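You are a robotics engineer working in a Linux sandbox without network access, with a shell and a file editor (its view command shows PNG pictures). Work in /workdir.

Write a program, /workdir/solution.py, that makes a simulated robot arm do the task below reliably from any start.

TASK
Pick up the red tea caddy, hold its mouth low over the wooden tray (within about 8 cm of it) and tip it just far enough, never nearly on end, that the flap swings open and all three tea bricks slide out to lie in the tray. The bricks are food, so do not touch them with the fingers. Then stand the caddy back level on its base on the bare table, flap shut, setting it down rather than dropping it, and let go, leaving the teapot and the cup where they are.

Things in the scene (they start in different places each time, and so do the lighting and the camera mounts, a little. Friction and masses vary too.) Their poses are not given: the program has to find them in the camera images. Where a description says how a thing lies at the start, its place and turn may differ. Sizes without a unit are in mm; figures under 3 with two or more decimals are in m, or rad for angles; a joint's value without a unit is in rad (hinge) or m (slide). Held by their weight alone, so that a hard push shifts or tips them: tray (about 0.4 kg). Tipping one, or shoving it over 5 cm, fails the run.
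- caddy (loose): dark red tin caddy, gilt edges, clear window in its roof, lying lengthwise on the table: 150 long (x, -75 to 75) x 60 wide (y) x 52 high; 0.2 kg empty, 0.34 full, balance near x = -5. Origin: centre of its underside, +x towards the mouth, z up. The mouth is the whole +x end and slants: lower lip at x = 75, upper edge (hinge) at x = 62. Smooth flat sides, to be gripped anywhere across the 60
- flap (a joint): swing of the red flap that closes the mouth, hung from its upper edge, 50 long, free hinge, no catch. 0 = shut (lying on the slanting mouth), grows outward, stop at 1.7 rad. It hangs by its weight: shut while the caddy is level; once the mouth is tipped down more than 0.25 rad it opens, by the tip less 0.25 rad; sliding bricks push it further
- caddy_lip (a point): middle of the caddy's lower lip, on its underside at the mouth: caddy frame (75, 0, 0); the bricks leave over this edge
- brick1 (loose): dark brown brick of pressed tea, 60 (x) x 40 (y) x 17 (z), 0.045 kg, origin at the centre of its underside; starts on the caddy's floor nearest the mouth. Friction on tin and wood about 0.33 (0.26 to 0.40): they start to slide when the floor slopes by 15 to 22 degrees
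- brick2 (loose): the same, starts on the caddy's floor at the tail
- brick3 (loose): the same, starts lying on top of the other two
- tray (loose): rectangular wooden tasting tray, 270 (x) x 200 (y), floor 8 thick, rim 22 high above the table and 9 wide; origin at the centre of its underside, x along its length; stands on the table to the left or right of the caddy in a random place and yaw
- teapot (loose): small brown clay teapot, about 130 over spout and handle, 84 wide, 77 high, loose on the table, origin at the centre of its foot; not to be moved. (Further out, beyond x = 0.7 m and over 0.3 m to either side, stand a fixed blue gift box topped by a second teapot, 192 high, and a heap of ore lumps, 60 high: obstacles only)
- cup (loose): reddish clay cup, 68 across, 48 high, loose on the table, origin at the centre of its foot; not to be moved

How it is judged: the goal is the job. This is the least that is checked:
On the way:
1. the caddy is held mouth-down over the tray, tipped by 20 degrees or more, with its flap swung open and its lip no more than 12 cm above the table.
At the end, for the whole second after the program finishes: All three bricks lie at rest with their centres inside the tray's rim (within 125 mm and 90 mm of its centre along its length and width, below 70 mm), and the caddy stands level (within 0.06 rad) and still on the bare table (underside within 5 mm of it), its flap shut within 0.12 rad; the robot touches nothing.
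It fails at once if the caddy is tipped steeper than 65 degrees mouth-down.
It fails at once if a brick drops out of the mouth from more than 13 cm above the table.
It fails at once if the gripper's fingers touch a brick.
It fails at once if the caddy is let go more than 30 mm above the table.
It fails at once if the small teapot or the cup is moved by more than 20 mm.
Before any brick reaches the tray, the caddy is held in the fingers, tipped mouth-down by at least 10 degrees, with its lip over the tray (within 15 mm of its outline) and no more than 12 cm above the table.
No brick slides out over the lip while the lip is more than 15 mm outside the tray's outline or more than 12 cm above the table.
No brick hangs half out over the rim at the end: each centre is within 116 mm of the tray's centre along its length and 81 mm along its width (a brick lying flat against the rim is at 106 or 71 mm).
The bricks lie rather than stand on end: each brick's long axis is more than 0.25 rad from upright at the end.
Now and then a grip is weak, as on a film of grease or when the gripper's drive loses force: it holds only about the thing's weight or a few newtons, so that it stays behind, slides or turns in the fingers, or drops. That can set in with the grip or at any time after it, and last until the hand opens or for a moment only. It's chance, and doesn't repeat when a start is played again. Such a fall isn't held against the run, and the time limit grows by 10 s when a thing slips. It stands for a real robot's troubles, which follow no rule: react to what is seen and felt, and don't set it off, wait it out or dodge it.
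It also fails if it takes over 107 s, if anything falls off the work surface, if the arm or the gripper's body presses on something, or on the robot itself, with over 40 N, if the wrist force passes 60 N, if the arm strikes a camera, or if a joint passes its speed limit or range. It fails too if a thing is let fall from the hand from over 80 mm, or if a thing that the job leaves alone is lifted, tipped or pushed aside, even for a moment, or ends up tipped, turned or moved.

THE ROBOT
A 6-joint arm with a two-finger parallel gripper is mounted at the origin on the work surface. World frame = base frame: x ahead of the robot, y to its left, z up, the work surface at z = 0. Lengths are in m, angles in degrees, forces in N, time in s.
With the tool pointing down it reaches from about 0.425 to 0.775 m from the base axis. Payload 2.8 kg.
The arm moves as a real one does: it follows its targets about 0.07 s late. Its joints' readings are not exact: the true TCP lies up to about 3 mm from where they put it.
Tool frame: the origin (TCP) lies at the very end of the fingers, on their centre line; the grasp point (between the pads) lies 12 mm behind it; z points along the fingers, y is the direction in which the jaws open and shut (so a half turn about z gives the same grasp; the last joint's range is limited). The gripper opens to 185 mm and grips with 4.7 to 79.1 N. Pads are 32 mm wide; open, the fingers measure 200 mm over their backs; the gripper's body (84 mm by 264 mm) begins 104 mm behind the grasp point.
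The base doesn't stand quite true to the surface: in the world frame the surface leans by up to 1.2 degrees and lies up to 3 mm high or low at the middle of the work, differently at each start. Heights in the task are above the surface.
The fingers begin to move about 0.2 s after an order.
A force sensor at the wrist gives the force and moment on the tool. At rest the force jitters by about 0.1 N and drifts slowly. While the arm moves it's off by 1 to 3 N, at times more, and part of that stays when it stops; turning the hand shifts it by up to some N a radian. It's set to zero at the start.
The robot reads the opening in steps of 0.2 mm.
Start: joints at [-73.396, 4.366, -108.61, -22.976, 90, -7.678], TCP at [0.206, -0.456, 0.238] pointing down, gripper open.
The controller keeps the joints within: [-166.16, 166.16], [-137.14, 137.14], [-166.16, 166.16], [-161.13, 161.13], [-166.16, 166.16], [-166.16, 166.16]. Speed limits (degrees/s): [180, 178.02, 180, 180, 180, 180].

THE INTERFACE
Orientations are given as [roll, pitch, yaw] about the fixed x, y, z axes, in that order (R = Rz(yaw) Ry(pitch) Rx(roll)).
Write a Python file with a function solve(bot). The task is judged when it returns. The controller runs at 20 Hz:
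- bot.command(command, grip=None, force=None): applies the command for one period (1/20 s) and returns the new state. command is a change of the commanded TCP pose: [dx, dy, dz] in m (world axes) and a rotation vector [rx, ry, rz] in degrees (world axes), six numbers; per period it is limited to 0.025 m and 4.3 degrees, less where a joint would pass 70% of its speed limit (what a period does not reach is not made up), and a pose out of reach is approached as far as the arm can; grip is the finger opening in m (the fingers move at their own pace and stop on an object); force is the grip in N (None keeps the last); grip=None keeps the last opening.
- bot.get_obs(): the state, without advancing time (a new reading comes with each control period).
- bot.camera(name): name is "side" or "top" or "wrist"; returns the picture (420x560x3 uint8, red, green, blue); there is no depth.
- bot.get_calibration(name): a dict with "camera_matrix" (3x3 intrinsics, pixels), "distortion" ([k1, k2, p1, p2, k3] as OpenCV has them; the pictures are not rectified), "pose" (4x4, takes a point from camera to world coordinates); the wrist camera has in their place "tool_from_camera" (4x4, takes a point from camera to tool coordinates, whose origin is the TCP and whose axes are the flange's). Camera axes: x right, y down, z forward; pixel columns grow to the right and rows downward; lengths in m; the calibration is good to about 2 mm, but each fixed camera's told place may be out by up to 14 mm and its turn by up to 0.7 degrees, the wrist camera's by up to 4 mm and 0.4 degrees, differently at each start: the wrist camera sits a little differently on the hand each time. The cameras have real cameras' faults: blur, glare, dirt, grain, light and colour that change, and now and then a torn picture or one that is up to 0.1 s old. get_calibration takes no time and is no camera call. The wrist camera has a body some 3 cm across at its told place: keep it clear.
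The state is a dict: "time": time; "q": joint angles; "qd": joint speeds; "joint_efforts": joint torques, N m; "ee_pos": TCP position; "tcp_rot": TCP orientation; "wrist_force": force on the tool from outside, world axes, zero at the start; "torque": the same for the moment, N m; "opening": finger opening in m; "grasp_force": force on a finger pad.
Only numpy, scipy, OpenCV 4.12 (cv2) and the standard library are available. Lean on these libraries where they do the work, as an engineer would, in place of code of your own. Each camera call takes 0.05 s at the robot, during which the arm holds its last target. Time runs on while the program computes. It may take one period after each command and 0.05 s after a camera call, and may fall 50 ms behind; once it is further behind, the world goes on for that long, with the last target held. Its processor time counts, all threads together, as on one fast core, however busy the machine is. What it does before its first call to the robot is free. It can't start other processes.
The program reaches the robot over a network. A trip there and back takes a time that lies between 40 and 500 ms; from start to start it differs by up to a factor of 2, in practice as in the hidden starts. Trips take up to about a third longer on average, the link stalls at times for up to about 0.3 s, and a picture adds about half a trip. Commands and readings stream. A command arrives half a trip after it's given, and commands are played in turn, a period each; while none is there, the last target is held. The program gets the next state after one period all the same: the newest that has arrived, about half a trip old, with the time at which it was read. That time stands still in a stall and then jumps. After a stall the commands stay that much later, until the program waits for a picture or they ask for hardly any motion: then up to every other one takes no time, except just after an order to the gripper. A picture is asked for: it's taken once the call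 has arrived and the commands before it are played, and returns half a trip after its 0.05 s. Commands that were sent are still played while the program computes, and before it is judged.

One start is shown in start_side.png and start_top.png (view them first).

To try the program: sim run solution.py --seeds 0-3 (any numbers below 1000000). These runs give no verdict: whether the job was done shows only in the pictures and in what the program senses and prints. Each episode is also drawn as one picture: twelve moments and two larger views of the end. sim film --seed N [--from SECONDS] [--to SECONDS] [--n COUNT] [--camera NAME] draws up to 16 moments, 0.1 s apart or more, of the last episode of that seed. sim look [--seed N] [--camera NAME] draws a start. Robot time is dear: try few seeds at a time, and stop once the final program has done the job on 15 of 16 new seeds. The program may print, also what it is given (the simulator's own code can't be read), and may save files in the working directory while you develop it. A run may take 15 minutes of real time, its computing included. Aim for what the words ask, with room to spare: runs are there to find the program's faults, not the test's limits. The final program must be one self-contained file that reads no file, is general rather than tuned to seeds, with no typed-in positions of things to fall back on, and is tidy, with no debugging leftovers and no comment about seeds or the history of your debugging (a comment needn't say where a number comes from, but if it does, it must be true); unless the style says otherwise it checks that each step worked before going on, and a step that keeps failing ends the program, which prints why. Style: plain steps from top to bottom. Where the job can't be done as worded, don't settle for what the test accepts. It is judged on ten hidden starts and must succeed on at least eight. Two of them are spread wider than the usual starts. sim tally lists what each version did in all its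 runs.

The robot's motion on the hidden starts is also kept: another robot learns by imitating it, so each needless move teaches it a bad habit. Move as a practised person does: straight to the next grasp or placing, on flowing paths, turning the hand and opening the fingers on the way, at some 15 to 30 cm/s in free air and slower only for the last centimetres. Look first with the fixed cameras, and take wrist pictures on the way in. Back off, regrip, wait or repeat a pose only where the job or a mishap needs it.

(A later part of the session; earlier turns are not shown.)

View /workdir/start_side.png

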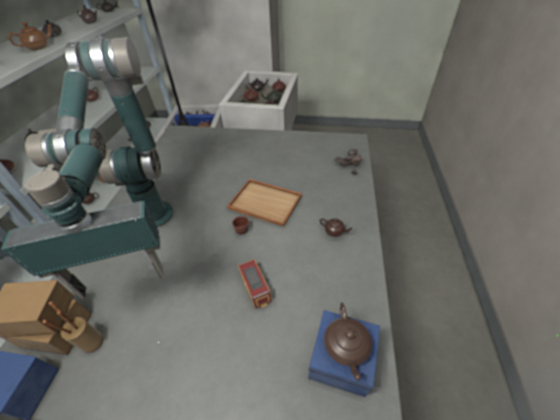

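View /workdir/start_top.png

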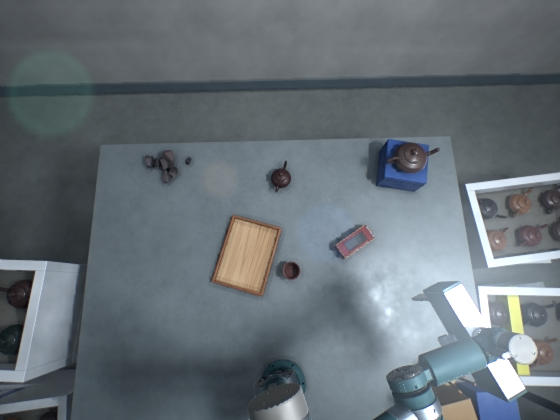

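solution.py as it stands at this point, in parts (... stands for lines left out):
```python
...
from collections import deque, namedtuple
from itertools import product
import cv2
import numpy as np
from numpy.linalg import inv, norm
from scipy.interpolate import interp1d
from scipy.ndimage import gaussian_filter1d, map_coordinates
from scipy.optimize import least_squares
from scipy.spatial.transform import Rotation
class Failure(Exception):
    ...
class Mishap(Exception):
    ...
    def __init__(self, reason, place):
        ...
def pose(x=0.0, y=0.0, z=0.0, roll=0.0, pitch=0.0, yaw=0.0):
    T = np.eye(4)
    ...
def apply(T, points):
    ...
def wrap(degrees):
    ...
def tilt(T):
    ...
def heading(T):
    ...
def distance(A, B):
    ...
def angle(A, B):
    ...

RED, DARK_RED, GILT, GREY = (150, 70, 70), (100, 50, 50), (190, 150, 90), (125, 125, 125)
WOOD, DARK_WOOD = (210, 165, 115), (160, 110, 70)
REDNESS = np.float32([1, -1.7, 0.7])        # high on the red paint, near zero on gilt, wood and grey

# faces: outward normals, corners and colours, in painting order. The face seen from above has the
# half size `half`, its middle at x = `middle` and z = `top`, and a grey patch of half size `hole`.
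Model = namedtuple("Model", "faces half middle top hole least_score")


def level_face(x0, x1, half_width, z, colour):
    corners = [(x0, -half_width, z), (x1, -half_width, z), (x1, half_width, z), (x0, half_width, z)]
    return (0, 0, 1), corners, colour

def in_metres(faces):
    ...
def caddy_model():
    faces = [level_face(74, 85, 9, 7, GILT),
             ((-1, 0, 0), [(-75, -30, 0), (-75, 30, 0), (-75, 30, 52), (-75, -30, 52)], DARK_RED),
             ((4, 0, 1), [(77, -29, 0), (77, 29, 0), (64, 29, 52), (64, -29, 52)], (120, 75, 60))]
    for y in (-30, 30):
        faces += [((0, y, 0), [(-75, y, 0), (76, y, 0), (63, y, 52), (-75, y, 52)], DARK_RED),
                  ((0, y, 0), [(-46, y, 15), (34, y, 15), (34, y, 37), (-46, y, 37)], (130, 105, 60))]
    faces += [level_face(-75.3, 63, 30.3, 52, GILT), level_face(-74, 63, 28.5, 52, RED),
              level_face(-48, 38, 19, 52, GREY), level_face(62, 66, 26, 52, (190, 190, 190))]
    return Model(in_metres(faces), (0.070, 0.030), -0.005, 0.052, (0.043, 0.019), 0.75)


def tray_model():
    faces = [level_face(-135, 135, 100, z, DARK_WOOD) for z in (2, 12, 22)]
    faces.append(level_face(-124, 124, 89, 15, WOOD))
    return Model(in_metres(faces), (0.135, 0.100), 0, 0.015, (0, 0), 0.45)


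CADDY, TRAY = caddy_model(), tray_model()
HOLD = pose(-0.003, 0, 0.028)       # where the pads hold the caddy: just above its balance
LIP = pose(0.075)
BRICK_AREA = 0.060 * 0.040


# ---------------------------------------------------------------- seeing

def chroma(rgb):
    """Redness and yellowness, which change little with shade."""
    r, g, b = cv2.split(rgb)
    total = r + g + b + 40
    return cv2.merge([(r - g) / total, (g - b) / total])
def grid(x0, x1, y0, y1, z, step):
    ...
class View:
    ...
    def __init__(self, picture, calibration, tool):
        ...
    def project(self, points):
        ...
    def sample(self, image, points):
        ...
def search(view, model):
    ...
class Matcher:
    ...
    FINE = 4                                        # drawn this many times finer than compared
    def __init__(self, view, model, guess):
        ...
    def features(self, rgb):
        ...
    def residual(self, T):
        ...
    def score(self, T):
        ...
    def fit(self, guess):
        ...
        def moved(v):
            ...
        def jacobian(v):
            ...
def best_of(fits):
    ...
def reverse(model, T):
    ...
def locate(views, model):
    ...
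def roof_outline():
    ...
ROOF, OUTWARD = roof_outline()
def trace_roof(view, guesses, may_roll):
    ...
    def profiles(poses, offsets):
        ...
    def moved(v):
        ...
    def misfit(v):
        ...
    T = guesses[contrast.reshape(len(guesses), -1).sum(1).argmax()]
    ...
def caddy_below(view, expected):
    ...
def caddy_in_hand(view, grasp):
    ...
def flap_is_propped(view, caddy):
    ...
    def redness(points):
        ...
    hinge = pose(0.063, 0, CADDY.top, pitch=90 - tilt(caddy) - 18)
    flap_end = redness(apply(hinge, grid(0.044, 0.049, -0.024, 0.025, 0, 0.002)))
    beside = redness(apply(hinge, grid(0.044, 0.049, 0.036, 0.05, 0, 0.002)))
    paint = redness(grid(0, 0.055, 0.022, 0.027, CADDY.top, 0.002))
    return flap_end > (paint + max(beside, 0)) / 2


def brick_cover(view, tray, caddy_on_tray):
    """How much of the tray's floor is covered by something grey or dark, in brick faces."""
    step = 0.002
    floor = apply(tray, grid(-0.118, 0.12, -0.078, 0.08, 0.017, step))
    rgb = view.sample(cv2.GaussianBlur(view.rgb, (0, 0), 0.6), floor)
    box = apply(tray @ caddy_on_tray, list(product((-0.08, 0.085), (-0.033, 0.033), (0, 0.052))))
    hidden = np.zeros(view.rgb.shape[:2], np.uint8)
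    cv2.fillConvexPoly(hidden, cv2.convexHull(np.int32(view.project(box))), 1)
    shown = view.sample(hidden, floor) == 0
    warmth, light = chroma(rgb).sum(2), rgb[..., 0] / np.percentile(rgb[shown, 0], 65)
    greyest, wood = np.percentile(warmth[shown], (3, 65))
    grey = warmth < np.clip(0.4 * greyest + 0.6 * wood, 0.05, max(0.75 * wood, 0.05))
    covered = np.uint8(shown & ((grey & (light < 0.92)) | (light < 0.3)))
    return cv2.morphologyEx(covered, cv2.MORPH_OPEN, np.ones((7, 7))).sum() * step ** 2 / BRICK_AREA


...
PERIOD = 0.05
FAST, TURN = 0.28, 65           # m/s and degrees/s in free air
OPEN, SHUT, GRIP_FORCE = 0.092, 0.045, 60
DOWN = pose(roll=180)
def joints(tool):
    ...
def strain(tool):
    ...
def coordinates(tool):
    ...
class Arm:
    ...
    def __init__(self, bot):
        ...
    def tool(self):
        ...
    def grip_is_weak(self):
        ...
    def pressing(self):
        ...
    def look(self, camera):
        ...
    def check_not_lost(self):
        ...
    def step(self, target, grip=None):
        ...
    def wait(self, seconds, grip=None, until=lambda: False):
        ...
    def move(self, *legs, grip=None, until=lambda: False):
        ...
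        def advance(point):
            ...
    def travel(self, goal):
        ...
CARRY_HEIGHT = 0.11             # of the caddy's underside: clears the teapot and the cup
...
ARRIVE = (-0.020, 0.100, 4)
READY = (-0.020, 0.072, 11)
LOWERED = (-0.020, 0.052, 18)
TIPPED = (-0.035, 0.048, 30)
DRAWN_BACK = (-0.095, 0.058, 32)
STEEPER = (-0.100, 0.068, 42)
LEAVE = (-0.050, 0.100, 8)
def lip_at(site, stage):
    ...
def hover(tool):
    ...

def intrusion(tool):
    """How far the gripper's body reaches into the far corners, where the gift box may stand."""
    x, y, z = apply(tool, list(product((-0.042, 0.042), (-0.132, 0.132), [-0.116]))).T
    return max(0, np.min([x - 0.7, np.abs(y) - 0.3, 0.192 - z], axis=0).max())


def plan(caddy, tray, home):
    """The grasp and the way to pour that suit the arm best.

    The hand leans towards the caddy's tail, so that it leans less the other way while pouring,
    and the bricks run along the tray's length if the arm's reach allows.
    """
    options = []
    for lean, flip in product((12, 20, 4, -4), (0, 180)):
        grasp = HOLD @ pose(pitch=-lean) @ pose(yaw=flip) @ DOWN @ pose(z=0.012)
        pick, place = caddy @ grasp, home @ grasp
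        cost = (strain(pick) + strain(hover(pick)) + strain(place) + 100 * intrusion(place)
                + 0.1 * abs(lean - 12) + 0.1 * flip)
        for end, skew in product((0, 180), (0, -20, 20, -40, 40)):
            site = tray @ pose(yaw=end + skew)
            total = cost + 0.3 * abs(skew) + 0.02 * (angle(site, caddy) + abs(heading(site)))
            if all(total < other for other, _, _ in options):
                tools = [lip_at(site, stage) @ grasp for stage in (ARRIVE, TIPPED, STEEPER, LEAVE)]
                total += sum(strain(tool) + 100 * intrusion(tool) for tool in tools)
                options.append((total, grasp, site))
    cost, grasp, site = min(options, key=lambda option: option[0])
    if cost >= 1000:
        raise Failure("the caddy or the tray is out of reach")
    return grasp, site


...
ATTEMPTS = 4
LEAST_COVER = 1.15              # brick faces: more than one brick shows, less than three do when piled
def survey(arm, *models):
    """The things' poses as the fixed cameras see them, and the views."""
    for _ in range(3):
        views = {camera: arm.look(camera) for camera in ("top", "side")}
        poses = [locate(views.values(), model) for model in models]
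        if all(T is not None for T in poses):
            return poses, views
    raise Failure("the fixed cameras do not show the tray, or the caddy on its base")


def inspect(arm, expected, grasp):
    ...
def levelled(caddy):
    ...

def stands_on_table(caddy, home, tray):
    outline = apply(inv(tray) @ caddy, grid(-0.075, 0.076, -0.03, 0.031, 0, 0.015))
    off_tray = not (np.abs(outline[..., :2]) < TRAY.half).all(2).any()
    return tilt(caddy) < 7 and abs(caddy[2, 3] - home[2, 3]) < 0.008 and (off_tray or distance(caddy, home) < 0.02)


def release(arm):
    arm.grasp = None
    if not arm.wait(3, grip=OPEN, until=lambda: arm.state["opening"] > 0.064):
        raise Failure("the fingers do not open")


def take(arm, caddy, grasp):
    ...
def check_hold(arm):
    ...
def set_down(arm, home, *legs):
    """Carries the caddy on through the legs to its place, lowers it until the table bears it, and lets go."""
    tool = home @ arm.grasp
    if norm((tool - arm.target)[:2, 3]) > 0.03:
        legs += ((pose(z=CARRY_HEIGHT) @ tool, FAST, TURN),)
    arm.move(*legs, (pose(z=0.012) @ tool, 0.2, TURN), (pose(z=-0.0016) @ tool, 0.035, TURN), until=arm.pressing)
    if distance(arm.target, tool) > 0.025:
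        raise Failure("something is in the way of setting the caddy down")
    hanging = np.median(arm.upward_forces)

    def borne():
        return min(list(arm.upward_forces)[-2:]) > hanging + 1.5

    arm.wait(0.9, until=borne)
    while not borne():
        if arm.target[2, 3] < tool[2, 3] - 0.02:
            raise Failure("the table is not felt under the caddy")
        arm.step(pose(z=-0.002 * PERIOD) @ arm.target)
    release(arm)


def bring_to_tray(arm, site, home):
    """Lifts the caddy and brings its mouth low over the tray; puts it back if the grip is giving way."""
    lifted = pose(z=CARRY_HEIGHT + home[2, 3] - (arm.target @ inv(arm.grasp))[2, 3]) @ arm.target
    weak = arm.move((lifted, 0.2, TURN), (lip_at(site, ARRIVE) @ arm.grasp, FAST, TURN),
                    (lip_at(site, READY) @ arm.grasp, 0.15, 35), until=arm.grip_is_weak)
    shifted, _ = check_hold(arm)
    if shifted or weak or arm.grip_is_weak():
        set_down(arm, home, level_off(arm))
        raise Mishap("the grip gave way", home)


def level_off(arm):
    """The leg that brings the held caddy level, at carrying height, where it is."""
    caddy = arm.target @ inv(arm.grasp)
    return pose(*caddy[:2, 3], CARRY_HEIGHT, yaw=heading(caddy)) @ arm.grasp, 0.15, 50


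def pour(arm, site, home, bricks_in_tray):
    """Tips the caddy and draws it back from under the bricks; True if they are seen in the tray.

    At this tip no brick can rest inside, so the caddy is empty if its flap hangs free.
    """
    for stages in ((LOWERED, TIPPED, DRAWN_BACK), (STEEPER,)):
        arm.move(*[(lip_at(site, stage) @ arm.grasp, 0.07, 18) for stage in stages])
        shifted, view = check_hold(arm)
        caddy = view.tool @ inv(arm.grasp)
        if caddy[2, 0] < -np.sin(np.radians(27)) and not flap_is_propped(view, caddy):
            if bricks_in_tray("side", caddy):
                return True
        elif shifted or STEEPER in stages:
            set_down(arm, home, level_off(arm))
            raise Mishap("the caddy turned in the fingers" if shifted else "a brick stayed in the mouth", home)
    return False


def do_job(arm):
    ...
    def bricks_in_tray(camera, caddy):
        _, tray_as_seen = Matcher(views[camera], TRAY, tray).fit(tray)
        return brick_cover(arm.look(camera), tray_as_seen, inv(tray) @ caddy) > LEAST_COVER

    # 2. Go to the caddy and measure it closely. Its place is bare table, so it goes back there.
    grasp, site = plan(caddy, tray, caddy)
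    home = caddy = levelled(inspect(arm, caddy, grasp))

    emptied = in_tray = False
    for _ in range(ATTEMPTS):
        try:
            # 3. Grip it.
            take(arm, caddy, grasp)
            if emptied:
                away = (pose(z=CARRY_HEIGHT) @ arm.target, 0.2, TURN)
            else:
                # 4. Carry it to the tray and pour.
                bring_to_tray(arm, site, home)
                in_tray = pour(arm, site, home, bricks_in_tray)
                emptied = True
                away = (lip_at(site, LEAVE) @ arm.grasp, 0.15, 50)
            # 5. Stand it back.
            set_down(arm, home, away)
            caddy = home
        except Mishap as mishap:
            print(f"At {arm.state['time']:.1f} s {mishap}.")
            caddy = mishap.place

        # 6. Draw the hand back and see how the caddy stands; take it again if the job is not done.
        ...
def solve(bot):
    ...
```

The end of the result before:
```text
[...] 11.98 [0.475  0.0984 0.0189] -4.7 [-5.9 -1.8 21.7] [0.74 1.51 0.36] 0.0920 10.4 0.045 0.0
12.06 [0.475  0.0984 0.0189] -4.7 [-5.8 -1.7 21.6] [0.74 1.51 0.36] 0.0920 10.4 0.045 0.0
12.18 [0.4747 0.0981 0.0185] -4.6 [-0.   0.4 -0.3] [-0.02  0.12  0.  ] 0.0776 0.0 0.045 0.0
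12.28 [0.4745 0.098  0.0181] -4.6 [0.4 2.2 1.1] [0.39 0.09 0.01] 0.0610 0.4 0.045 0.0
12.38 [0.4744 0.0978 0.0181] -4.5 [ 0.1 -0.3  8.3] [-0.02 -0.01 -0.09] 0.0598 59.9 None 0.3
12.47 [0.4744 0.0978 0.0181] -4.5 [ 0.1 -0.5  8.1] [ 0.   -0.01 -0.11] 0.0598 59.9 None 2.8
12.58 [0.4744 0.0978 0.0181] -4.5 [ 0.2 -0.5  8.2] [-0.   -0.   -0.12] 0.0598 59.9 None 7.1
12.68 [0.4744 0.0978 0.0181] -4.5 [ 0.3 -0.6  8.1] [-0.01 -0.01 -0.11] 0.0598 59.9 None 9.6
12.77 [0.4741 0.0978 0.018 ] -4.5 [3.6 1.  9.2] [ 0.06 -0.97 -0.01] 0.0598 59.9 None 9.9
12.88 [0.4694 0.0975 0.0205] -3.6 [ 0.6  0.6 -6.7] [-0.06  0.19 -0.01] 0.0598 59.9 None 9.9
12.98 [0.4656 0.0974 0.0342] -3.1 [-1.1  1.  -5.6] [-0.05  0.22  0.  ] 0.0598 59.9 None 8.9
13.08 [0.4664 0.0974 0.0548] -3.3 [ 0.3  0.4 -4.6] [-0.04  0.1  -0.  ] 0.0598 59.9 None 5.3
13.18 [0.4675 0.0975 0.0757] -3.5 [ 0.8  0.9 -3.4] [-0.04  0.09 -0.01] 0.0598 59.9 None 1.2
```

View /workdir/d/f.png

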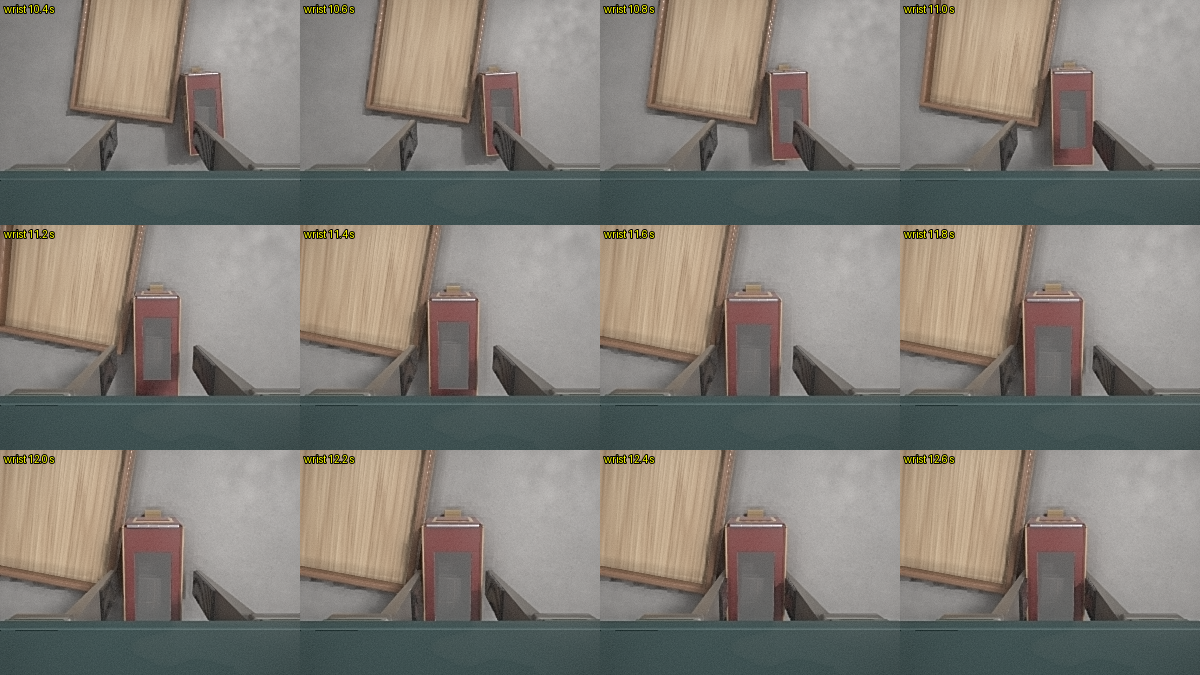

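```bash
cd /workdir; python3 - <<'E'
s=open('solution.py').read()
def rep(a,b):
    global s
    assert s.count(a)==1,a
    s=s.replace(a,b)
rep('''    and the bricks run along the tray's length if the arm's reach allows.
    """
''','''    and the bricks run along the tray's length if the arm's reach allows. A caddy that lies
    by the tray is gripped higher, so that the fingertips stay above the rim.
    """
    rise = np.clip(0.015 + home[2, 3] - caddy[2, 3], 0, 0.015) if near_tray(caddy, tray, 0.04) else 0
''')
rep("grasp = HOLD @ pose(pitch=-lean)","grasp = pose(z=rise) @ HOLD @ pose(pitch=-lean)")
rep("def plan(caddy",'''def near_tray(caddy, tray, margin):
    underside = apply(inv(tray) @ caddy, grid(-0.075, 0.076, -0.03, 0.031, 0, 0.015))
    return (np.abs(underside[..., :2]) < np.add(TRAY.half, margin)).all(2).any()


def plan(caddy''')
a=s.index("    outline = apply(inv(tray)"); b=s.index("def release")
s=s[:a]+'''    clear = distance(caddy, home) < 0.02 or not near_tray(caddy, tray, 0.015)
    return clear and tilt(caddy) < 7 and abs(caddy[2, 3] - home[2, 3]) < 0.008


'''+s[b:]
a=s.index("def level_off"); b=s.index("def pour(")
s=s[:a]+s[b:]
rep("def bring_to_tray",'''def put_back(arm, home):
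    """Sets the caddy down from wherever it is, to grip it anew."""
    caddy = arm.target @ inv(arm.grasp)
    if norm((caddy - home)[:2, 3]) < 0.03:
        set_down(arm, home)
    else:
        set_down(arm, home, (pose(*caddy[:2, 3], CARRY_HEIGHT, yaw=heading(caddy)) @ arm.grasp, 0.15, 50))


def bring_to_tray''')
s=s.replace("set_down(arm, home, level_off(arm))","put_back(arm, home)")
rep("    if norm((tool - arm.target)[:2, 3]) > 0.03:\n","    if legs:\n")
rep("            caddy = mishap.place\n","            caddy = mishap.place\n            grasp, site = plan(caddy, tray, home)\n")
a=s.index("def brick_cover"); b=s.index("    shown = ")
s=s[:a]+'''def brick_cover(view, tray, tray_as_seen, caddy):
    """How much of the tray's floor is covered by something grey or dark, in brick faces."""
    step = 0.002
    floor = apply(tray_as_seen, grid(-0.118, 0.12, -0.078, 0.08, 0.017, step))
    rgb = view.sample(cv2.GaussianBlur(view.rgb, (0, 0), 0.6), floor)
    hidden = np.zeros(view.rgb.shape[:2], np.uint8)
    for T, box in ((caddy, CADDY_BOX), (view.tool, GRIPPER_BOX)):
        corners = view.project(apply(tray_as_seen @ inv(tray) @ T, box))
        cv2.fillConvexPoly(hidden, cv2.convexHull(np.int32(corners)), 1)
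'''+s[b:]
rep("    warmth, light =","    if shown.mean() < 0.3:\n        return 0\n    warmth, light =")
rep("BRICK_AREA = 0.060 * 0.040\n","BRICK_AREA = 0.060 * 0.040\nCADDY_BOX = list(product((-0.08, 0.085), (-0.033, 0.033), (0, 0.052)))\nGRIPPER_BOX = list(product((-0.042, 0.042), (-0.132, 0.132), (-0.116, -0.2)))\n")
rep("apply(tool, list(product((-0.042, 0.042), (-0.132, 0.132), [-0.116])))","apply(tool, GRIPPER_BOX)")
rep('''    raise Failure("the fixed cameras do not show the tray, or the caddy on its base")''','''    missing = " or ".join(model.name for model, T in zip(models, poses) if T is None)
    raise Failure(f"the fixed cameras do not show the {missing} standing on its base")''')
rep('"faces half middle','"name faces half middle')
rep("Model(in_metres(faces), (0.070",'Model("caddy", in_metres(faces), (0.070'); rep("Model(in_metres(faces), (0.135",'Model("tray", in_metres(faces), (0.135')
open('solution.py','w').write(s)
E
cat solution.py
```

```bash
cd /workdir; cat > t8.py <<'E'
from solution import *
import pickle,glob
l,s=pickle.load(open(sorted(glob.glob('d/p2*'))[2],'rb')); cal={'top':s[0][2],'side':s[1][2]}
for k in range(60):
    V=[View(cv2.imread(f'L/{n}_{k}.png')[...,::-1].copy(),cal[n],None) for n in cal]
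    for m in (CADDY,TRAY):
        r=[locate([v],m) for v in V]
        if any(x is None for x in r): print(k,m.name,[x is None for x in r])
        elif distance(*r)>.11 or (angle(*r) if m is CADDY else min(angle(*r),180-angle(*r)))>17: print(k,m.name,distance(*r),angle(*r))
z=View(np.zeros((420,560,3),'u1'),cal['top'],None); print(locate([z,V[1]],CADDY)[:3,3])
E
OMP_NUM_THREADS=1 python3 t8.py
```

```text
"""Pour the tea bricks from the caddy into the tray and stand the caddy back on the table."""
from collections import deque, namedtuple
from itertools import product

import cv2
import numpy as np
from numpy.linalg import inv, norm
from scipy.interpolate import interp1d
from scipy.ndimage import gaussian_filter1d, map_coordinates
from scipy.optimize import least_squares
from scipy.spatial.transform import Rotation


class Failure(Exception):
    """A step cannot be done."""


class Mishap(Exception):
    """The caddy is out of the fingers too soon and lies near `place`."""

    def __init__(self, reason, place):
        super().__init__(reason)
        self.place = place


# ---------------------------------------------------------------- poses (4x4; m, degrees)

def pose(x=0.0, y=0.0, z=0.0, roll=0.0, pitch=0.0, yaw=0.0):
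    T = np.eye(4)
    T[:3, :3] = Rotation.from_euler("xyz", [roll, pitch, yaw], degrees=True).as_matrix()
    T[:3, 3] = x, y, z
    return T


def apply(T, points):
    return np.asarray(points) @ T[:3, :3].T + T[:3, 3]


def wrap(degrees):
    return (degrees + 180) % 360 - 180


def tilt(T):
    return np.degrees(np.arccos(min(T[2, 2], 1)))


def heading(T):
    return np.degrees(np.arctan2(T[1, 0], T[0, 0]))


def distance(A, B):
    return norm(A[:3, 3] - B[:3, 3])


def angle(A, B):
    return np.degrees(Rotation.from_matrix(A[:3, :3].T @ B[:3, :3]).magnitude())


# ---------------------------------------------------------------- what the things look like

RED, DARK_RED, GILT, GREY = (150, 70, 70), (100, 50, 50), (190, 150, 90), (125, 125, 125)
WOOD, DARK_WOOD = (210, 165, 115), (160, 110, 70)
REDNESS = np.float32([1, -1.7, 0.7])        # high on the red paint, near zero on gilt, wood and grey

# faces: outward normals, corners and colours, in painting order. The face seen from above has the
# half size `half`, its middle at x = `middle` and z = `top`, and a grey patch of half size `hole`.
Model = namedtuple("Model", "name faces half middle top hole least_score")


def level_face(x0, x1, half_width, z, colour):
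    corners = [(x0, -half_width, z), (x1, -half_width, z), (x1, half_width, z), (x0, half_width, z)]
    return (0, 0, 1), corners, colour


def in_metres(faces):
    normals, corners, colours = zip(*faces)
    return np.array(normals, float), np.array(corners) / 1000, colours


def caddy_model():
    faces = [level_face(74, 85, 9, 7, GILT),
             ((-1, 0, 0), [(-75, -30, 0), (-75, 30, 0), (-75, 30, 52), (-75, -30, 52)], DARK_RED),
             ((4, 0, 1), [(77, -29, 0), (77, 29, 0), (64, 29, 52), (64, -29, 52)], (120, 75, 60))]
    for y in (-30, 30):
        faces += [((0, y, 0), [(-75, y, 0), (76, y, 0), (63, y, 52), (-75, y, 52)], DARK_RED),
                  ((0, y, 0), [(-46, y, 15), (34, y, 15), (34, y, 37), (-46, y, 37)], (130, 105, 60))]
    faces += [level_face(-75.3, 63, 30.3, 52, GILT), level_face(-74, 63, 28.5, 52, RED),
              level_face(-48, 38, 19, 52, GREY), level_face(62, 66, 26, 52, (190, 190, 190))]
    return Model("caddy", in_metres(faces), (0.070, 0.030), -0.005, 0.052, (0.043, 0.019), 0.75)


def tray_model():
    faces = [level_face(-135, 135, 100, z, DARK_WOOD) for z in (2, 12, 22)]
    faces.append(level_face(-124, 124, 89, 15, WOOD))
    return Model("tray", in_metres(faces), (0.135, 0.100), 0, 0.015, (0, 0), 0.45)


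CADDY, TRAY = caddy_model(), tray_model()
HOLD = pose(-0.003, 0, 0.028)       # where the pads hold the caddy: just above its balance
LIP = pose(0.075)
BRICK_AREA = 0.060 * 0.040
CADDY_BOX = list(product((-0.08, 0.085), (-0.033, 0.033), (0, 0.052)))
GRIPPER_BOX = list(product((-0.042, 0.042), (-0.132, 0.132), (-0.116, -0.2)))


# ---------------------------------------------------------------- seeing

def chroma(rgb):
    """Redness and yellowness, which change little with shade."""
    r, g, b = cv2.split(rgb)
    total = r + g + b + 40
    return cv2.merge([(r - g) / total, (g - b) / total])


def grid(x0, x1, y0, y1, z, step):
    """Points on a level plane, x along the columns and y along the rows."""
    x, y = np.meshgrid(np.arange(x0, x1, step), np.arange(y0, y1, step))
    return np.dstack([x, y, np.full_like(x, z)])


class View:
    """A picture, balanced so that the table is mid-grey, and the pose it was taken from."""

    def __init__(self, picture, calibration, tool):
        self.matrix, self.distortion = calibration["camera_matrix"], calibration["distortion"]
        self.fixed = "pose" in calibration
        self.pose = calibration["pose"] if self.fixed else tool @ calibration["tool_from_camera"]
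        self.tool = tool
        self.rgb = cv2.undistort(picture, self.matrix, self.distortion).astype(np.float32)
        if self.fixed:
            table = self.sample(self.rgb, grid(0.35, 0.85, -0.4, 0.4, 0, 0.005))
        else:
            table = self.rgb = self.rgb[:310]       # the gripper's body fills the rest
        table = cv2.resize(table, (32, 32), interpolation=cv2.INTER_AREA)
        greyish = norm(chroma(table), axis=2)
        table = table[greyish <= np.percentile(greyish, 100 if self.fixed else 40)]
        self.rgb *= GREY[0] / (np.median(table, axis=0) + 1)

    def project(self, points):
        p = apply(inv(self.pose), points) @ self.matrix.T
        return p[..., :2] / np.maximum(p[..., 2:], 0.01)

    def sample(self, image, points):
        return cv2.remap(image, self.project(points).astype(np.float32), None, cv2.INTER_LINEAR)


def search(view, model):
    """Rough poses of a thing lying on the table, best first, by template matching."""
    step = model.half[1] / 8
    points = grid(0.2, 1.0, -0.65, 0.65, model.top, step)
    plan = view.sample(chroma(cv2.GaussianBlur(view.rgb, (0, 0), 0.7)), points)
    plan = plan @ np.float32([1, -0.7] if model is CADDY else [0.3, 1])
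    plan = np.sqrt(np.maximum(plan, 0) + 0.02) - np.float32(np.sqrt(0.02))
    size = int(norm(model.half) / step) + 5
    offsets = grid(-size, size + 1, -size, size + 1, 0, 1) * step
    yaws, scores = np.arange(-90, 90, 10), []
    for yaw in yaws:
        p = np.abs(apply(pose(yaw=-yaw), offsets)[..., :2])
        hole, inside = (p < model.hole).all(2), (p < model.half).all(2)
        body, around = inside & ~hole, (p < np.add(model.half, 4 * step)).all(2) & ~inside
        grey = around + 3.0 * hole
        scores.append(cv2.filter2D(plan, -1, body / body.sum() - grey / grey.sum()))
    best, best_yaw, poses = np.max(scores, axis=0), yaws[np.argmax(scores, axis=0)], []
    highest = best.max()
    while len(poses) < 3 and best.max() >= 0.6 * highest:
        col, row = cv2.minMaxLoc(best)[3]
        poses.append(pose(*points[row, col, :2], yaw=best_yaw[row, col]) @ pose(x=-model.middle))
        cv2.circle(best, (col, row), size, -1, -1)
    return poses


class Matcher:
    """Compares the part of a view around a guess with drawings of the model."""
    FINE = 4                                        # drawn this many times finer than compared

    def __init__(self, view, model, guess):
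        self.view, self.model = view, model
        corners = view.project(apply(guess, model.faces[1])).reshape(-1, 2)
        pad = 0.15 * np.ptp(corners, axis=0).max()
        limit = np.array(view.rgb.shape[1::-1])
        self.low = np.clip(corners.min(0) - pad, 0, limit - 16).astype(int)
        high = np.clip(corners.max(0) + pad, self.low + 16, limit).astype(int)
        extent = high - self.low
        self.size = np.ceil(extent * min(1, 60 / np.sqrt(extent.prod()))).astype(int)
        self.scale = self.size / extent
        self.seen = self.features(view.rgb[self.low[1]:high[1], self.low[0]:high[0]])
        self.pixel = distance(view.pose, guess) / view.matrix[0, 0] / self.scale[0]

    def features(self, rgb):
        small = cv2.resize(rgb, tuple(self.size), interpolation=cv2.INTER_AREA).astype(np.float32)
        f = chroma(cv2.GaussianBlur(small, (0, 0), 0.9)).reshape(-1, 2)
        f = (f - f.mean(0)).ravel()
        return f / (norm(f) + 1e-6)

    def residual(self, T):
        normals, corners, colours = self.model.faces
        eye = apply(inv(T), self.view.pose[:3, 3])
        facing = ((eye - corners[:, 0]) * normals).sum(1) > 0
        pixels = (self.view.project(apply(T, corners)) - self.low + 0.5) * self.scale * self.FINE - 0.5
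        drawing = np.full((*self.size[::-1] * self.FINE, 3), GREY[0], np.uint8)
        for i in np.flatnonzero(facing):
            cv2.fillConvexPoly(drawing, np.int32(np.round(pixels[i] * 16)), colours[i], shift=4)
        return (self.features(drawing) - self.seen).astype(float)

    def score(self, T):
        """Correlation between drawing and picture."""
        return 1 + self.residual(T) @ self.seen

    def fit(self, guess):
        """The score and the pose that match best, sliding and turning the guess on the table."""
        def moved(v):
            x, y, arc = v * self.pixel
            return guess @ pose(x, y, yaw=np.degrees(arc / self.model.half[0]))

        def jacobian(v):
            return np.array([self.residual(moved(v + d)) - self.residual(moved(v - d))
                             for d in 0.5 * np.eye(len(v))]).T

        v = least_squares(lambda v: self.residual(moved(v)), np.zeros(3), jacobian,
                          ftol=2e-3, xtol=5e-3, max_nfev=14).x
        return self.score(moved(v)), moved(v)


def best_of(fits):
    return max(fits, key=lambda fit: fit[0])


def reverse(model, T):
    """The thing turned end for end about the middle of its top face."""
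    return T @ pose(x=2 * model.middle, yaw=180)


def locate(views, model):
    """A thing's pose on the table: the mean of the views that agree with the clearest one."""
    fits = [best_of(Matcher(view, model, guess).fit(guess) for guess in search(view, model))
            for view in views]
    top_score, best = best_of(fits)
    if top_score < model.least_score:
        return None
    good = [(view, T) for view, (score, T) in zip(views, fits)
            if score > top_score - 0.2 and distance(T, best) < 0.07]
    good = [(view, T if angle(T, best) < 90 else reverse(model, T)) for view, T in good]
    both_ways = []
    for view, T in good:
        matcher = Matcher(view, model, T)
        both_ways.append((matcher.fit(T), matcher.fit(reverse(model, T))))
    fits = max(zip(*both_ways), key=lambda way: sum(score for score, _ in way))
    mean = np.mean([T for _, T in fits], axis=0)
    return pose(*mean[:3, 3], yaw=heading(mean))


def roof_outline():
    """Points on the borders of the roof's red paint, and the directions out of the paint."""
    points, outward = [], []
    for x0, x1, y, sign in ((-0.0738, 0.062, 0.0289, 1), (-0.048, 0.038, 0.019, -1)):
        for side, x in ((-1, x0), (1, x1)):
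            points += [(u, side * y, CADDY.top) for u in np.arange(x0 + 0.004, x1 - 0.003, 0.004)]
            outward += [(0, side * sign, 0)] * (len(points) - len(outward))
            points += [(x, v, CADDY.top) for v in np.linspace(0.005 - y, y - 0.005, 14)]
            outward += [(side * sign, 0, 0)] * (len(points) - len(outward))
    return np.array(points), np.array(outward)


ROOF, OUTWARD = roof_outline()


def trace_roof(view, guesses, may_roll):
    """The caddy's full pose from its roof's edges in a wrist view; None if they are not there."""
    redness = cv2.GaussianBlur(view.rgb @ REDNESS, (0, 0), 1)

    def profiles(poses, offsets):
        points = ROOF[:, None] + OUTWARD[:, None] * np.reshape(offsets, (-1, 1))
        pixels = view.project(np.concatenate([apply(T, points.reshape(-1, 3)) for T in poses]))
        pixels = pixels.reshape(-1, len(offsets), 2)
        visible = ((pixels > 1) & (pixels < np.subtract(redness.shape[::-1], 2))).all((1, 2))
        return (map_coordinates(redness, pixels.T[::-1], order=1) * visible).T, pixels, visible

    def moved(v):
        change = pose(*v[:3] / 1000, v[3] * may_roll, *v[4:])
        return T @ pose(z=CADDY.top) @ change @ pose(z=-CADDY.top)

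    def misfit(v):
        return ((view.project(apply(moved(v), ROOF)) - edges) * normals).sum(1)[strong]

    contrast = profiles(guesses, [-0.004, -0.002, 0.002, 0.004])[0] @ [1, 1, -1, -1]
    T = guesses[contrast.reshape(len(guesses), -1).sum(1).argmax()]
    for reach in (0.008, 0.004, 0.002):
        values, pixels, visible = profiles([T], np.linspace(-reach, reach, 41))
        fall = -np.gradient(gaussian_filter1d(values, 0.008 / reach, mode="nearest"), axis=1)
        strong = fall.max(1) > 0.25 * np.percentile(fall.max(1), 80)
        if strong.sum() < 40:
            return None
        edges = pixels[np.arange(len(ROOF)), fall.argmax(1)]
        normals = pixels[:, -1] - pixels[:, 0]
        normals /= norm(normals, axis=1, keepdims=True)
        fit = least_squares(misfit, np.zeros(6), loss="soft_l1", f_scale=0.5, max_nfev=15)
        T = moved(fit.x)
    return T if (np.abs(fit.fun) < 1).sum() > 0.7 * visible.sum() else None


def caddy_below(view, expected):
    """The pose of the caddy lying near the expected one, perhaps aslant on the tray's rim."""
    eye = view.pose[:3, 3]
    for rough in search(view, CADDY) + [expected]:
        if angle(rough, expected) > 90:
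            rough = reverse(CADDY, rough)
        sight = (eye - apply(rough, (0, 0, CADDY.top))) / (eye[2] - CADDY.top)
        guesses = [pose(*sight * rise) @ rough @ pose(x, y, yaw=yaw) for rise, x, y, yaw in
                   product((0, 0.02), np.arange(-3, 4) * 0.004, (-0.003, 0, 0.003), (-4, 0, 4))]
        caddy = trace_roof(view, guesses, may_roll=True)
        if caddy is not None and -0.02 < caddy[2, 3] < 0.06 and tilt(caddy) < 35:
            return caddy
    return None


def caddy_in_hand(view, grasp):
    """The pose of the held caddy, which may have slid or turned between the pads."""
    pivot = view.tool @ inv(grasp) @ HOLD
    guesses = [pivot @ pose(pitch=pitch) @ pose(x, 0, z) @ inv(HOLD) for pitch, x, z in
               product(range(-48, 49, 8), np.arange(-3, 4) * 0.005, (0, -0.01, -0.02))]
    return trace_roof(view, guesses, may_roll=False)


def flap_is_propped(view, caddy):
    """Whether the flap stands out further than it would hang, as it does over a brick in the mouth."""
    def redness(points):
        return np.median(view.sample(view.rgb, apply(caddy, points)) @ REDNESS)

    hinge = pose(0.063, 0, CADDY.top, pitch=90 - tilt(caddy) - 18)
    flap_end = redness(apply(hinge, grid(0.044, 0.049, -0.024, 0.025, 0, 0.002)))
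    beside = redness(apply(hinge, grid(0.044, 0.049, 0.036, 0.05, 0, 0.002)))
    paint = redness(grid(0, 0.055, 0.022, 0.027, CADDY.top, 0.002))
    return flap_end > (paint + max(beside, 0)) / 2


def brick_cover(view, tray, tray_as_seen, caddy):
    """How much of the tray's floor is covered by something grey or dark, in brick faces."""
    step = 0.002
    floor = apply(tray_as_seen, grid(-0.118, 0.12, -0.078, 0.08, 0.017, step))
    rgb = view.sample(cv2.GaussianBlur(view.rgb, (0, 0), 0.6), floor)
    hidden = np.zeros(view.rgb.shape[:2], np.uint8)
    for T, box in ((caddy, CADDY_BOX), (view.tool, GRIPPER_BOX)):
< truncated lines 343-377 >
...pe - q2 - elbow, q5, -spin])


def strain(tool):
    """By how many degrees in all a tool pose takes the joints out of their comfortable ranges."""
    q = joints(tool)
    if q is None:
        return 1000
    return np.abs(q - np.clip(q, [-150, -30, -140, -140, 30, -158], [150, 100, -45, 140, 150, 158])).sum()


def coordinates(tool):
    """Position and angles of a tool pose, with the yaw counted so as not to cross the wrist's stop."""
    x, y, z = tool[:3, 3]
    roll, pitch, yaw = Rotation.from_matrix((tool @ DOWN)[:3, :3]).as_euler("xyz", degrees=True)
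    ahead = np.degrees(np.arctan2(y, x))
    return [x, y, z, roll, pitch, ahead + wrap(yaw - ahead)]


class Arm:
    """Streams smooth paths to the robot and keeps track of the commanded pose."""

    def __init__(self, bot):
        self.bot, self.state = bot, bot.get_obs()
        self.start = self.target = self.tool()
        self.grasp = None                   # while the caddy is held: the tool's pose in its frame
        self.upward_forces = deque(maxlen=25)

    def tool(self):
        return pose(*self.state["ee_pos"], *self.state["tcp_rot"])

    def grip_is_weak(self):
        return self.state["grasp_force"] < GRIP_FORCE / 3

    def pressing(self):
        return norm(self.state["wrist_force"]) > 15

    def look(self, camera):
        picture = self.bot.camera(camera)
        self.state = self.bot.get_obs()
        self.check_not_lost()
        return View(picture, self.bot.get_calibration(camera), self.tool())

    def check_not_lost(self):
        if self.grasp is not None and self.state["opening"] < SHUT + 0.006:
            caddy, self.grasp = self.tool() @ inv(self.grasp), None
            raise Mishap("the caddy slipped out of the fingers", pose(*caddy[:2, 3], yaw=heading(caddy)))

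    def step(self, target, grip=None):
        turn = Rotation.from_matrix(target[:3, :3] @ self.target[:3, :3].T).as_rotvec(degrees=True)
        shift = target[:3, 3] - self.target[:3, 3]
        self.state = self.bot.command(np.r_[shift, turn], grip=grip, force=GRIP_FORCE)
        self.target = target
        self.upward_forces.append(self.state["wrist_force"][2])
        self.check_not_lost()

    def wait(self, seconds, grip=None, until=lambda: False):
        """Holds still; True as soon as the condition is met."""
        for _ in range(round(seconds / PERIOD)):
            self.step(self.target, grip)
            if until():
                return True
        return False

    def move(self, *legs, grip=None, until=lambda: False):
        """Flows through legs of (pose, m/s, degrees/s), rounding the corners; True if cut short."""
        poses, times = [self.target], [0.0]
        for goal, speed, rate in legs:
            times.append(times[-1] + max(distance(poses[-1], goal) / speed, angle(poses[-1], goal) / rate, 1e-3))
            poses.append(goal)
        corners = [coordinates(T) for T in poses]
        path = interp1d(times, corners, axis=0)(np.linspace(0, times[-1], int(times[-1] / PERIOD) + 2))
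        window = np.hanning(10)[1:-1]
        recent = deque([path[0]] * len(window), len(window))

        def advance(point):
            recent.append(point)
            self.step(pose(*np.average(recent, axis=0, weights=window)) @ DOWN, grip)

        try:
            for point in path[1:]:
                advance(point)
                if until():
                    return True
            return False
        finally:
            for _ in window[1:]:
                advance(recent[-1])

    def travel(self, goal):
        """Takes the empty hand to a pose, opening it and bending the path round the arm's base."""
        legs = []
        if self.target[2, 3] < CARRY_HEIGHT:
            legs.append((pose(z=CARRY_HEIGHT - self.target[2, 3]) @ self.target, FAST, TURN))
        line = np.linspace(coordinates(self.target), coordinates(goal), 21)
        radii = norm(line[:, :2], axis=1)
        if radii.min() < min(0.44, radii[0], radii[-1]):
            via = line[radii.argmin()]
            via[:2] *= min(0.44, radii[0], radii[-1]) / radii.min()
            legs.append((pose(*via) @ DOWN, FAST, TURN))
        self.move(*legs, (goal, FAST, TURN), grip=OPEN)
        self.wait(0.1)


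# ---------------------------------------------------------------- planning

CARRY_HEIGHT = 0.11             # of the caddy's underside: clears the teapot and the cup

# Stages of the pour: the lip's place ahead of the tray's centre, its height, and the tip.
ARRIVE = (-0.020, 0.100, 4)
READY = (-0.020, 0.072, 11)
LOWERED = (-0.020, 0.052, 18)
TIPPED = (-0.035, 0.048, 30)
DRAWN_BACK = (-0.095, 0.058, 32)
STEEPER = (-0.100, 0.068, 42)
LEAVE = (-0.050, 0.100, 8)


def lip_at(site, stage):
    """The caddy's pose at a stage of the pour; site is the tray's centre, with x the way to pour."""
    ahead, height, tip = stage
    return site @ pose(ahead, 0, height, pitch=tip) @ inv(LIP)


def hover(tool):
    """The pose on the way in to a grasp from which the wrist camera sees the whole caddy."""
    return tool @ pose(x=-0.012, z=-0.13)


def intrusion(tool):
    """How far the gripper's body reaches into the far corners, where the gift box may stand."""
    x, y, z = apply(tool, GRIPPER_BOX).T
    return max(0, np.min([x - 0.7, np.abs(y) - 0.3, 0.192 - z], axis=0).max())


def near_tray(caddy, tray, margin):
    underside = apply(inv(tray) @ caddy, grid(-0.075, 0.076, -0.03, 0.031, 0, 0.015))
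    return (np.abs(underside[..., :2]) < np.add(TRAY.half, margin)).all(2).any()


def plan(caddy, tray, home):
    """The grasp and the way to pour that suit the arm best.

    The hand leans towards the caddy's tail, so that it leans less the other way while pouring,
    and the bricks run along the tray's length if the arm's reach allows. A caddy that lies
    by the tray is gripped higher, so that the fingertips stay above the rim.
    """
    rise = np.clip(0.015 + home[2, 3] - caddy[2, 3], 0, 0.015) if near_tray(caddy, tray, 0.04) else 0
    options = []
    for lean, flip in product((12, 20, 4, -4), (0, 180)):
        grasp = pose(z=rise) @ HOLD @ pose(pitch=-lean) @ pose(yaw=flip) @ DOWN @ pose(z=0.012)
        pick, place = caddy @ grasp, home @ grasp
        cost = (strain(pick) + strain(hover(pick)) + strain(place) + 100 * intrusion(place)
                + 0.1 * abs(lean - 12) + 0.1 * flip)
        for end, skew in product((0, 180), (0, -20, 20, -40, 40)):
            site = tray @ pose(yaw=end + skew)
            total = cost + 0.3 * abs(skew) + 0.02 * (angle(site, caddy) + abs(heading(site)))
            if all(total < other for other, _, _ in options):
                tools = [lip_at(site, stage) @ grasp for stage in (ARRIVE, TIPPED, STEEPER, LEAVE)]
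                total += sum(strain(tool) + 100 * intrusion(tool) for tool in tools)
                options.append((total, grasp, site))
    cost, grasp, site = min(options, key=lambda option: option[0])
    if cost >= 1000:
        raise Failure("the caddy or the tray is out of reach")
    return grasp, site


# ---------------------------------------------------------------- the steps

ATTEMPTS = 4
LEAST_COVER = 1.15              # brick faces: more than one brick shows, less than three do when piled


def survey(arm, *models):
    """The things' poses as the fixed cameras see them, and the views."""
    for _ in range(3):
        views = {camera: arm.look(camera) for camera in ("top", "side")}
        poses = [locate(views.values(), model) for model in models]
        if all(T is not None for T in poses):
            return poses, views
    missing = " or ".join(model.name for model, T in zip(models, poses) if T is None)
    raise Failure(f"the fixed cameras do not show the {missing} standing on its base")


def inspect(arm, expected, grasp):
    """Goes to just above the caddy and measures its pose with the wrist camera."""
    for lost in (False, True):
        if lost:
            arm.travel(arm.start)
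            (expected,), _ = survey(arm, CADDY)
        arm.travel(hover(expected @ grasp))
        for _ in range(3):
            caddy = caddy_below(arm.look("wrist"), expected)
            if caddy is not None:
                return caddy
    raise Failure("the wrist camera does not show the caddy")


def levelled(caddy):
    """The caddy's pose without the small tilt that is only an error of measurement."""
    return pose(*apply(caddy, (0, 0, CADDY.top)), yaw=heading(caddy)) @ pose(z=-CADDY.top)


def stands_on_table(caddy, home, tray):
    clear = distance(caddy, home) < 0.02 or not near_tray(caddy, tray, 0.015)
    return clear and tilt(caddy) < 7 and abs(caddy[2, 3] - home[2, 3]) < 0.008


def release(arm):
    arm.grasp = None
    if not arm.wait(3, grip=OPEN, until=lambda: arm.state["opening"] > 0.064):
        raise Failure("the fingers do not open")


def take(arm, caddy, grasp):
    """Goes down over the caddy and grips it."""
    tool = caddy @ grasp
    if arm.move((tool @ pose(z=-0.06), 0.2, TURN), (tool, 0.11, TURN), until=arm.pressing):
        raise Mishap("the fingers met something on the way down", caddy)
    firm = arm.wait(2, grip=SHUT, until=lambda: not arm.grip_is_weak() and arm.state["opening"] < 0.063)
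    if not firm or arm.state["opening"] < 0.055:
        release(arm)
        raise Mishap("the grip is not firm", caddy)
    arm.grasp = grasp


def check_hold(arm):
    """Measures how the caddy sits in the fingers: whether it has clearly slid or turned, and the view."""
    before, measured = arm.grasp, []
    for _ in range(3):
        view = arm.look("wrist")
        caddy = caddy_in_hand(view, before)
        if caddy is None:
            continue
        expected = view.tool @ inv(before)
        change = max(distance(caddy @ HOLD, expected @ HOLD) / 0.009, angle(caddy, expected) / 8)
        if change < 0.5:
            return False, view
        measured.append(inv(caddy) @ view.tool)
        if len(measured) == 2:
            arm.grasp = measured[-1]
            return change > 1, view
    print("The caddy is felt in the fingers but not seen clearly; taking it to be unmoved.")
    return False, view


def set_down(arm, home, *legs):
    """Carries the caddy on through the legs to its place, lowers it until the table bears it, and lets go."""
    tool = home @ arm.grasp
    if legs:
        legs += ((pose(z=CARRY_HEIGHT) @ tool, FAST, TURN),)
    arm.move(*legs, (pose(z=0.012) @ tool, 0.2, TURN), (pose(z=-0.0016) @ tool, 0.035, TURN), until=arm.pressing)
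    if distance(arm.target, tool) > 0.025:
        raise Failure("something is in the way of setting the caddy down")
    hanging = np.median(arm.upward_forces)

    def borne():
        return min(list(arm.upward_forces)[-2:]) > hanging + 1.5

    arm.wait(0.9, until=borne)
    while not borne():
        if arm.target[2, 3] < tool[2, 3] - 0.02:
            raise Failure("the table is not felt under the caddy")
        arm.step(pose(z=-0.002 * PERIOD) @ arm.target)
    release(arm)


def put_back(arm, home):
    """Sets the caddy down from wherever it is, to grip it anew."""
    caddy = arm.target @ inv(arm.grasp)
    if norm((caddy - home)[:2, 3]) < 0.03:
        set_down(arm, home)
    else:
        set_down(arm, home, (pose(*caddy[:2, 3], CARRY_HEIGHT, yaw=heading(caddy)) @ arm.grasp, 0.15, 50))


def bring_to_tray(arm, site, home):
    """Lifts the caddy and brings its mouth low over the tray; puts it back if the grip is giving way."""
    lifted = pose(z=CARRY_HEIGHT + home[2, 3] - (arm.target @ inv(arm.grasp))[2, 3]) @ arm.target
    weak = arm.move((lifted, 0.2, TURN), (lip_at(site, ARRIVE) @ arm.grasp, FAST, TURN),
                    (lip_at(site, READY) @ arm.grasp, 0.15, 35), until=arm.grip_is_weak)
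    shifted, _ = check_hold(arm)
    if shifted or weak or arm.grip_is_weak():
        put_back(arm, home)
        raise Mishap("the grip gave way", home)


def pour(arm, site, home, bricks_in_tray):
    """Tips the caddy and draws it back from under the bricks; True if they are seen in the tray.

    At this tip no brick can rest inside, so the caddy is empty if its flap hangs free.
    """
    for stages in ((LOWERED, TIPPED, DRAWN_BACK), (STEEPER,)):
        arm.move(*[(lip_at(site, stage) @ arm.grasp, 0.07, 18) for stage in stages])
        shifted, view = check_hold(arm)
        caddy = view.tool @ inv(arm.grasp)
        if caddy[2, 0] < -np.sin(np.radians(27)) and not flap_is_propped(view, caddy):
            if bricks_in_tray("side", caddy):
                return True
        elif shifted or STEEPER in stages:
            put_back(arm, home)
            raise Mishap("the caddy turned in the fingers" if shifted else "a brick stayed in the mouth", home)
    return False


def do_job(arm):
    # 1. Find the caddy and the tray with the fixed cameras.
    (caddy, tray), views = survey(arm, CADDY, TRAY)

    def bricks_in_tray(camera, caddy):
        _, tray_as_seen = Matcher(views[camera], TRAY, tray).fit(tray)
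        return brick_cover(arm.look(camera), tray_as_seen, inv(tray) @ caddy) > LEAST_COVER

    # 2. Go to the caddy and measure it closely. Its place is bare table, so it goes back there.
    grasp, site = plan(caddy, tray, caddy)
    home = caddy = levelled(inspect(arm, caddy, grasp))

    emptied = in_tray = False
    for _ in range(ATTEMPTS):
        try:
            # 3. Grip it.
            take(arm, caddy, grasp)
            if emptied:
                away = (pose(z=CARRY_HEIGHT) @ arm.target, 0.2, TURN)
            else:
                # 4. Carry it to the tray and pour.
                bring_to_tray(arm, site, home)
                in_tray = pour(arm, site, home, bricks_in_tray)
                emptied = True
                away = (lip_at(site, LEAVE) @ arm.grasp, 0.15, 50)
            # 5. Stand it back.
            set_down(arm, home, away)
            caddy = home
        except Mishap as mishap:
            print(f"At {arm.state['time']:.1f} s {mishap}.")
            caddy = mishap.place
            grasp, site = plan(caddy, tray, home)

        # 6. Draw the hand back and see how the caddy stands; take it again if the job is not done.
        caddy = inspect(arm, caddy, grasp)
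        if stands_on_table(caddy, home, tray):
            if emptied:
                break
            caddy = levelled(caddy)
        grasp, site = plan(caddy, tray, home)
    else:
        raise Failure("the caddy does not stand on the table" if emptied else "the caddy could not be emptied")

    # 7. If the side camera did not show the bricks, look from above now that the arm is out of the way.
    if not (in_tray or bricks_in_tray("top", caddy)):
        raise Failure("the caddy was poured out, but the bricks are not seen in the tray")


def solve(bot):
    cv2.setNumThreads(1)
    try:
        do_job(Arm(bot))
        print("Done: the bricks are in the tray and the caddy stands on the table.")
    except Failure as failure:
        print(f"Stopped: {failure}.")
```

```text
[ 0.20323099 -0.65384544  0.        ]
```

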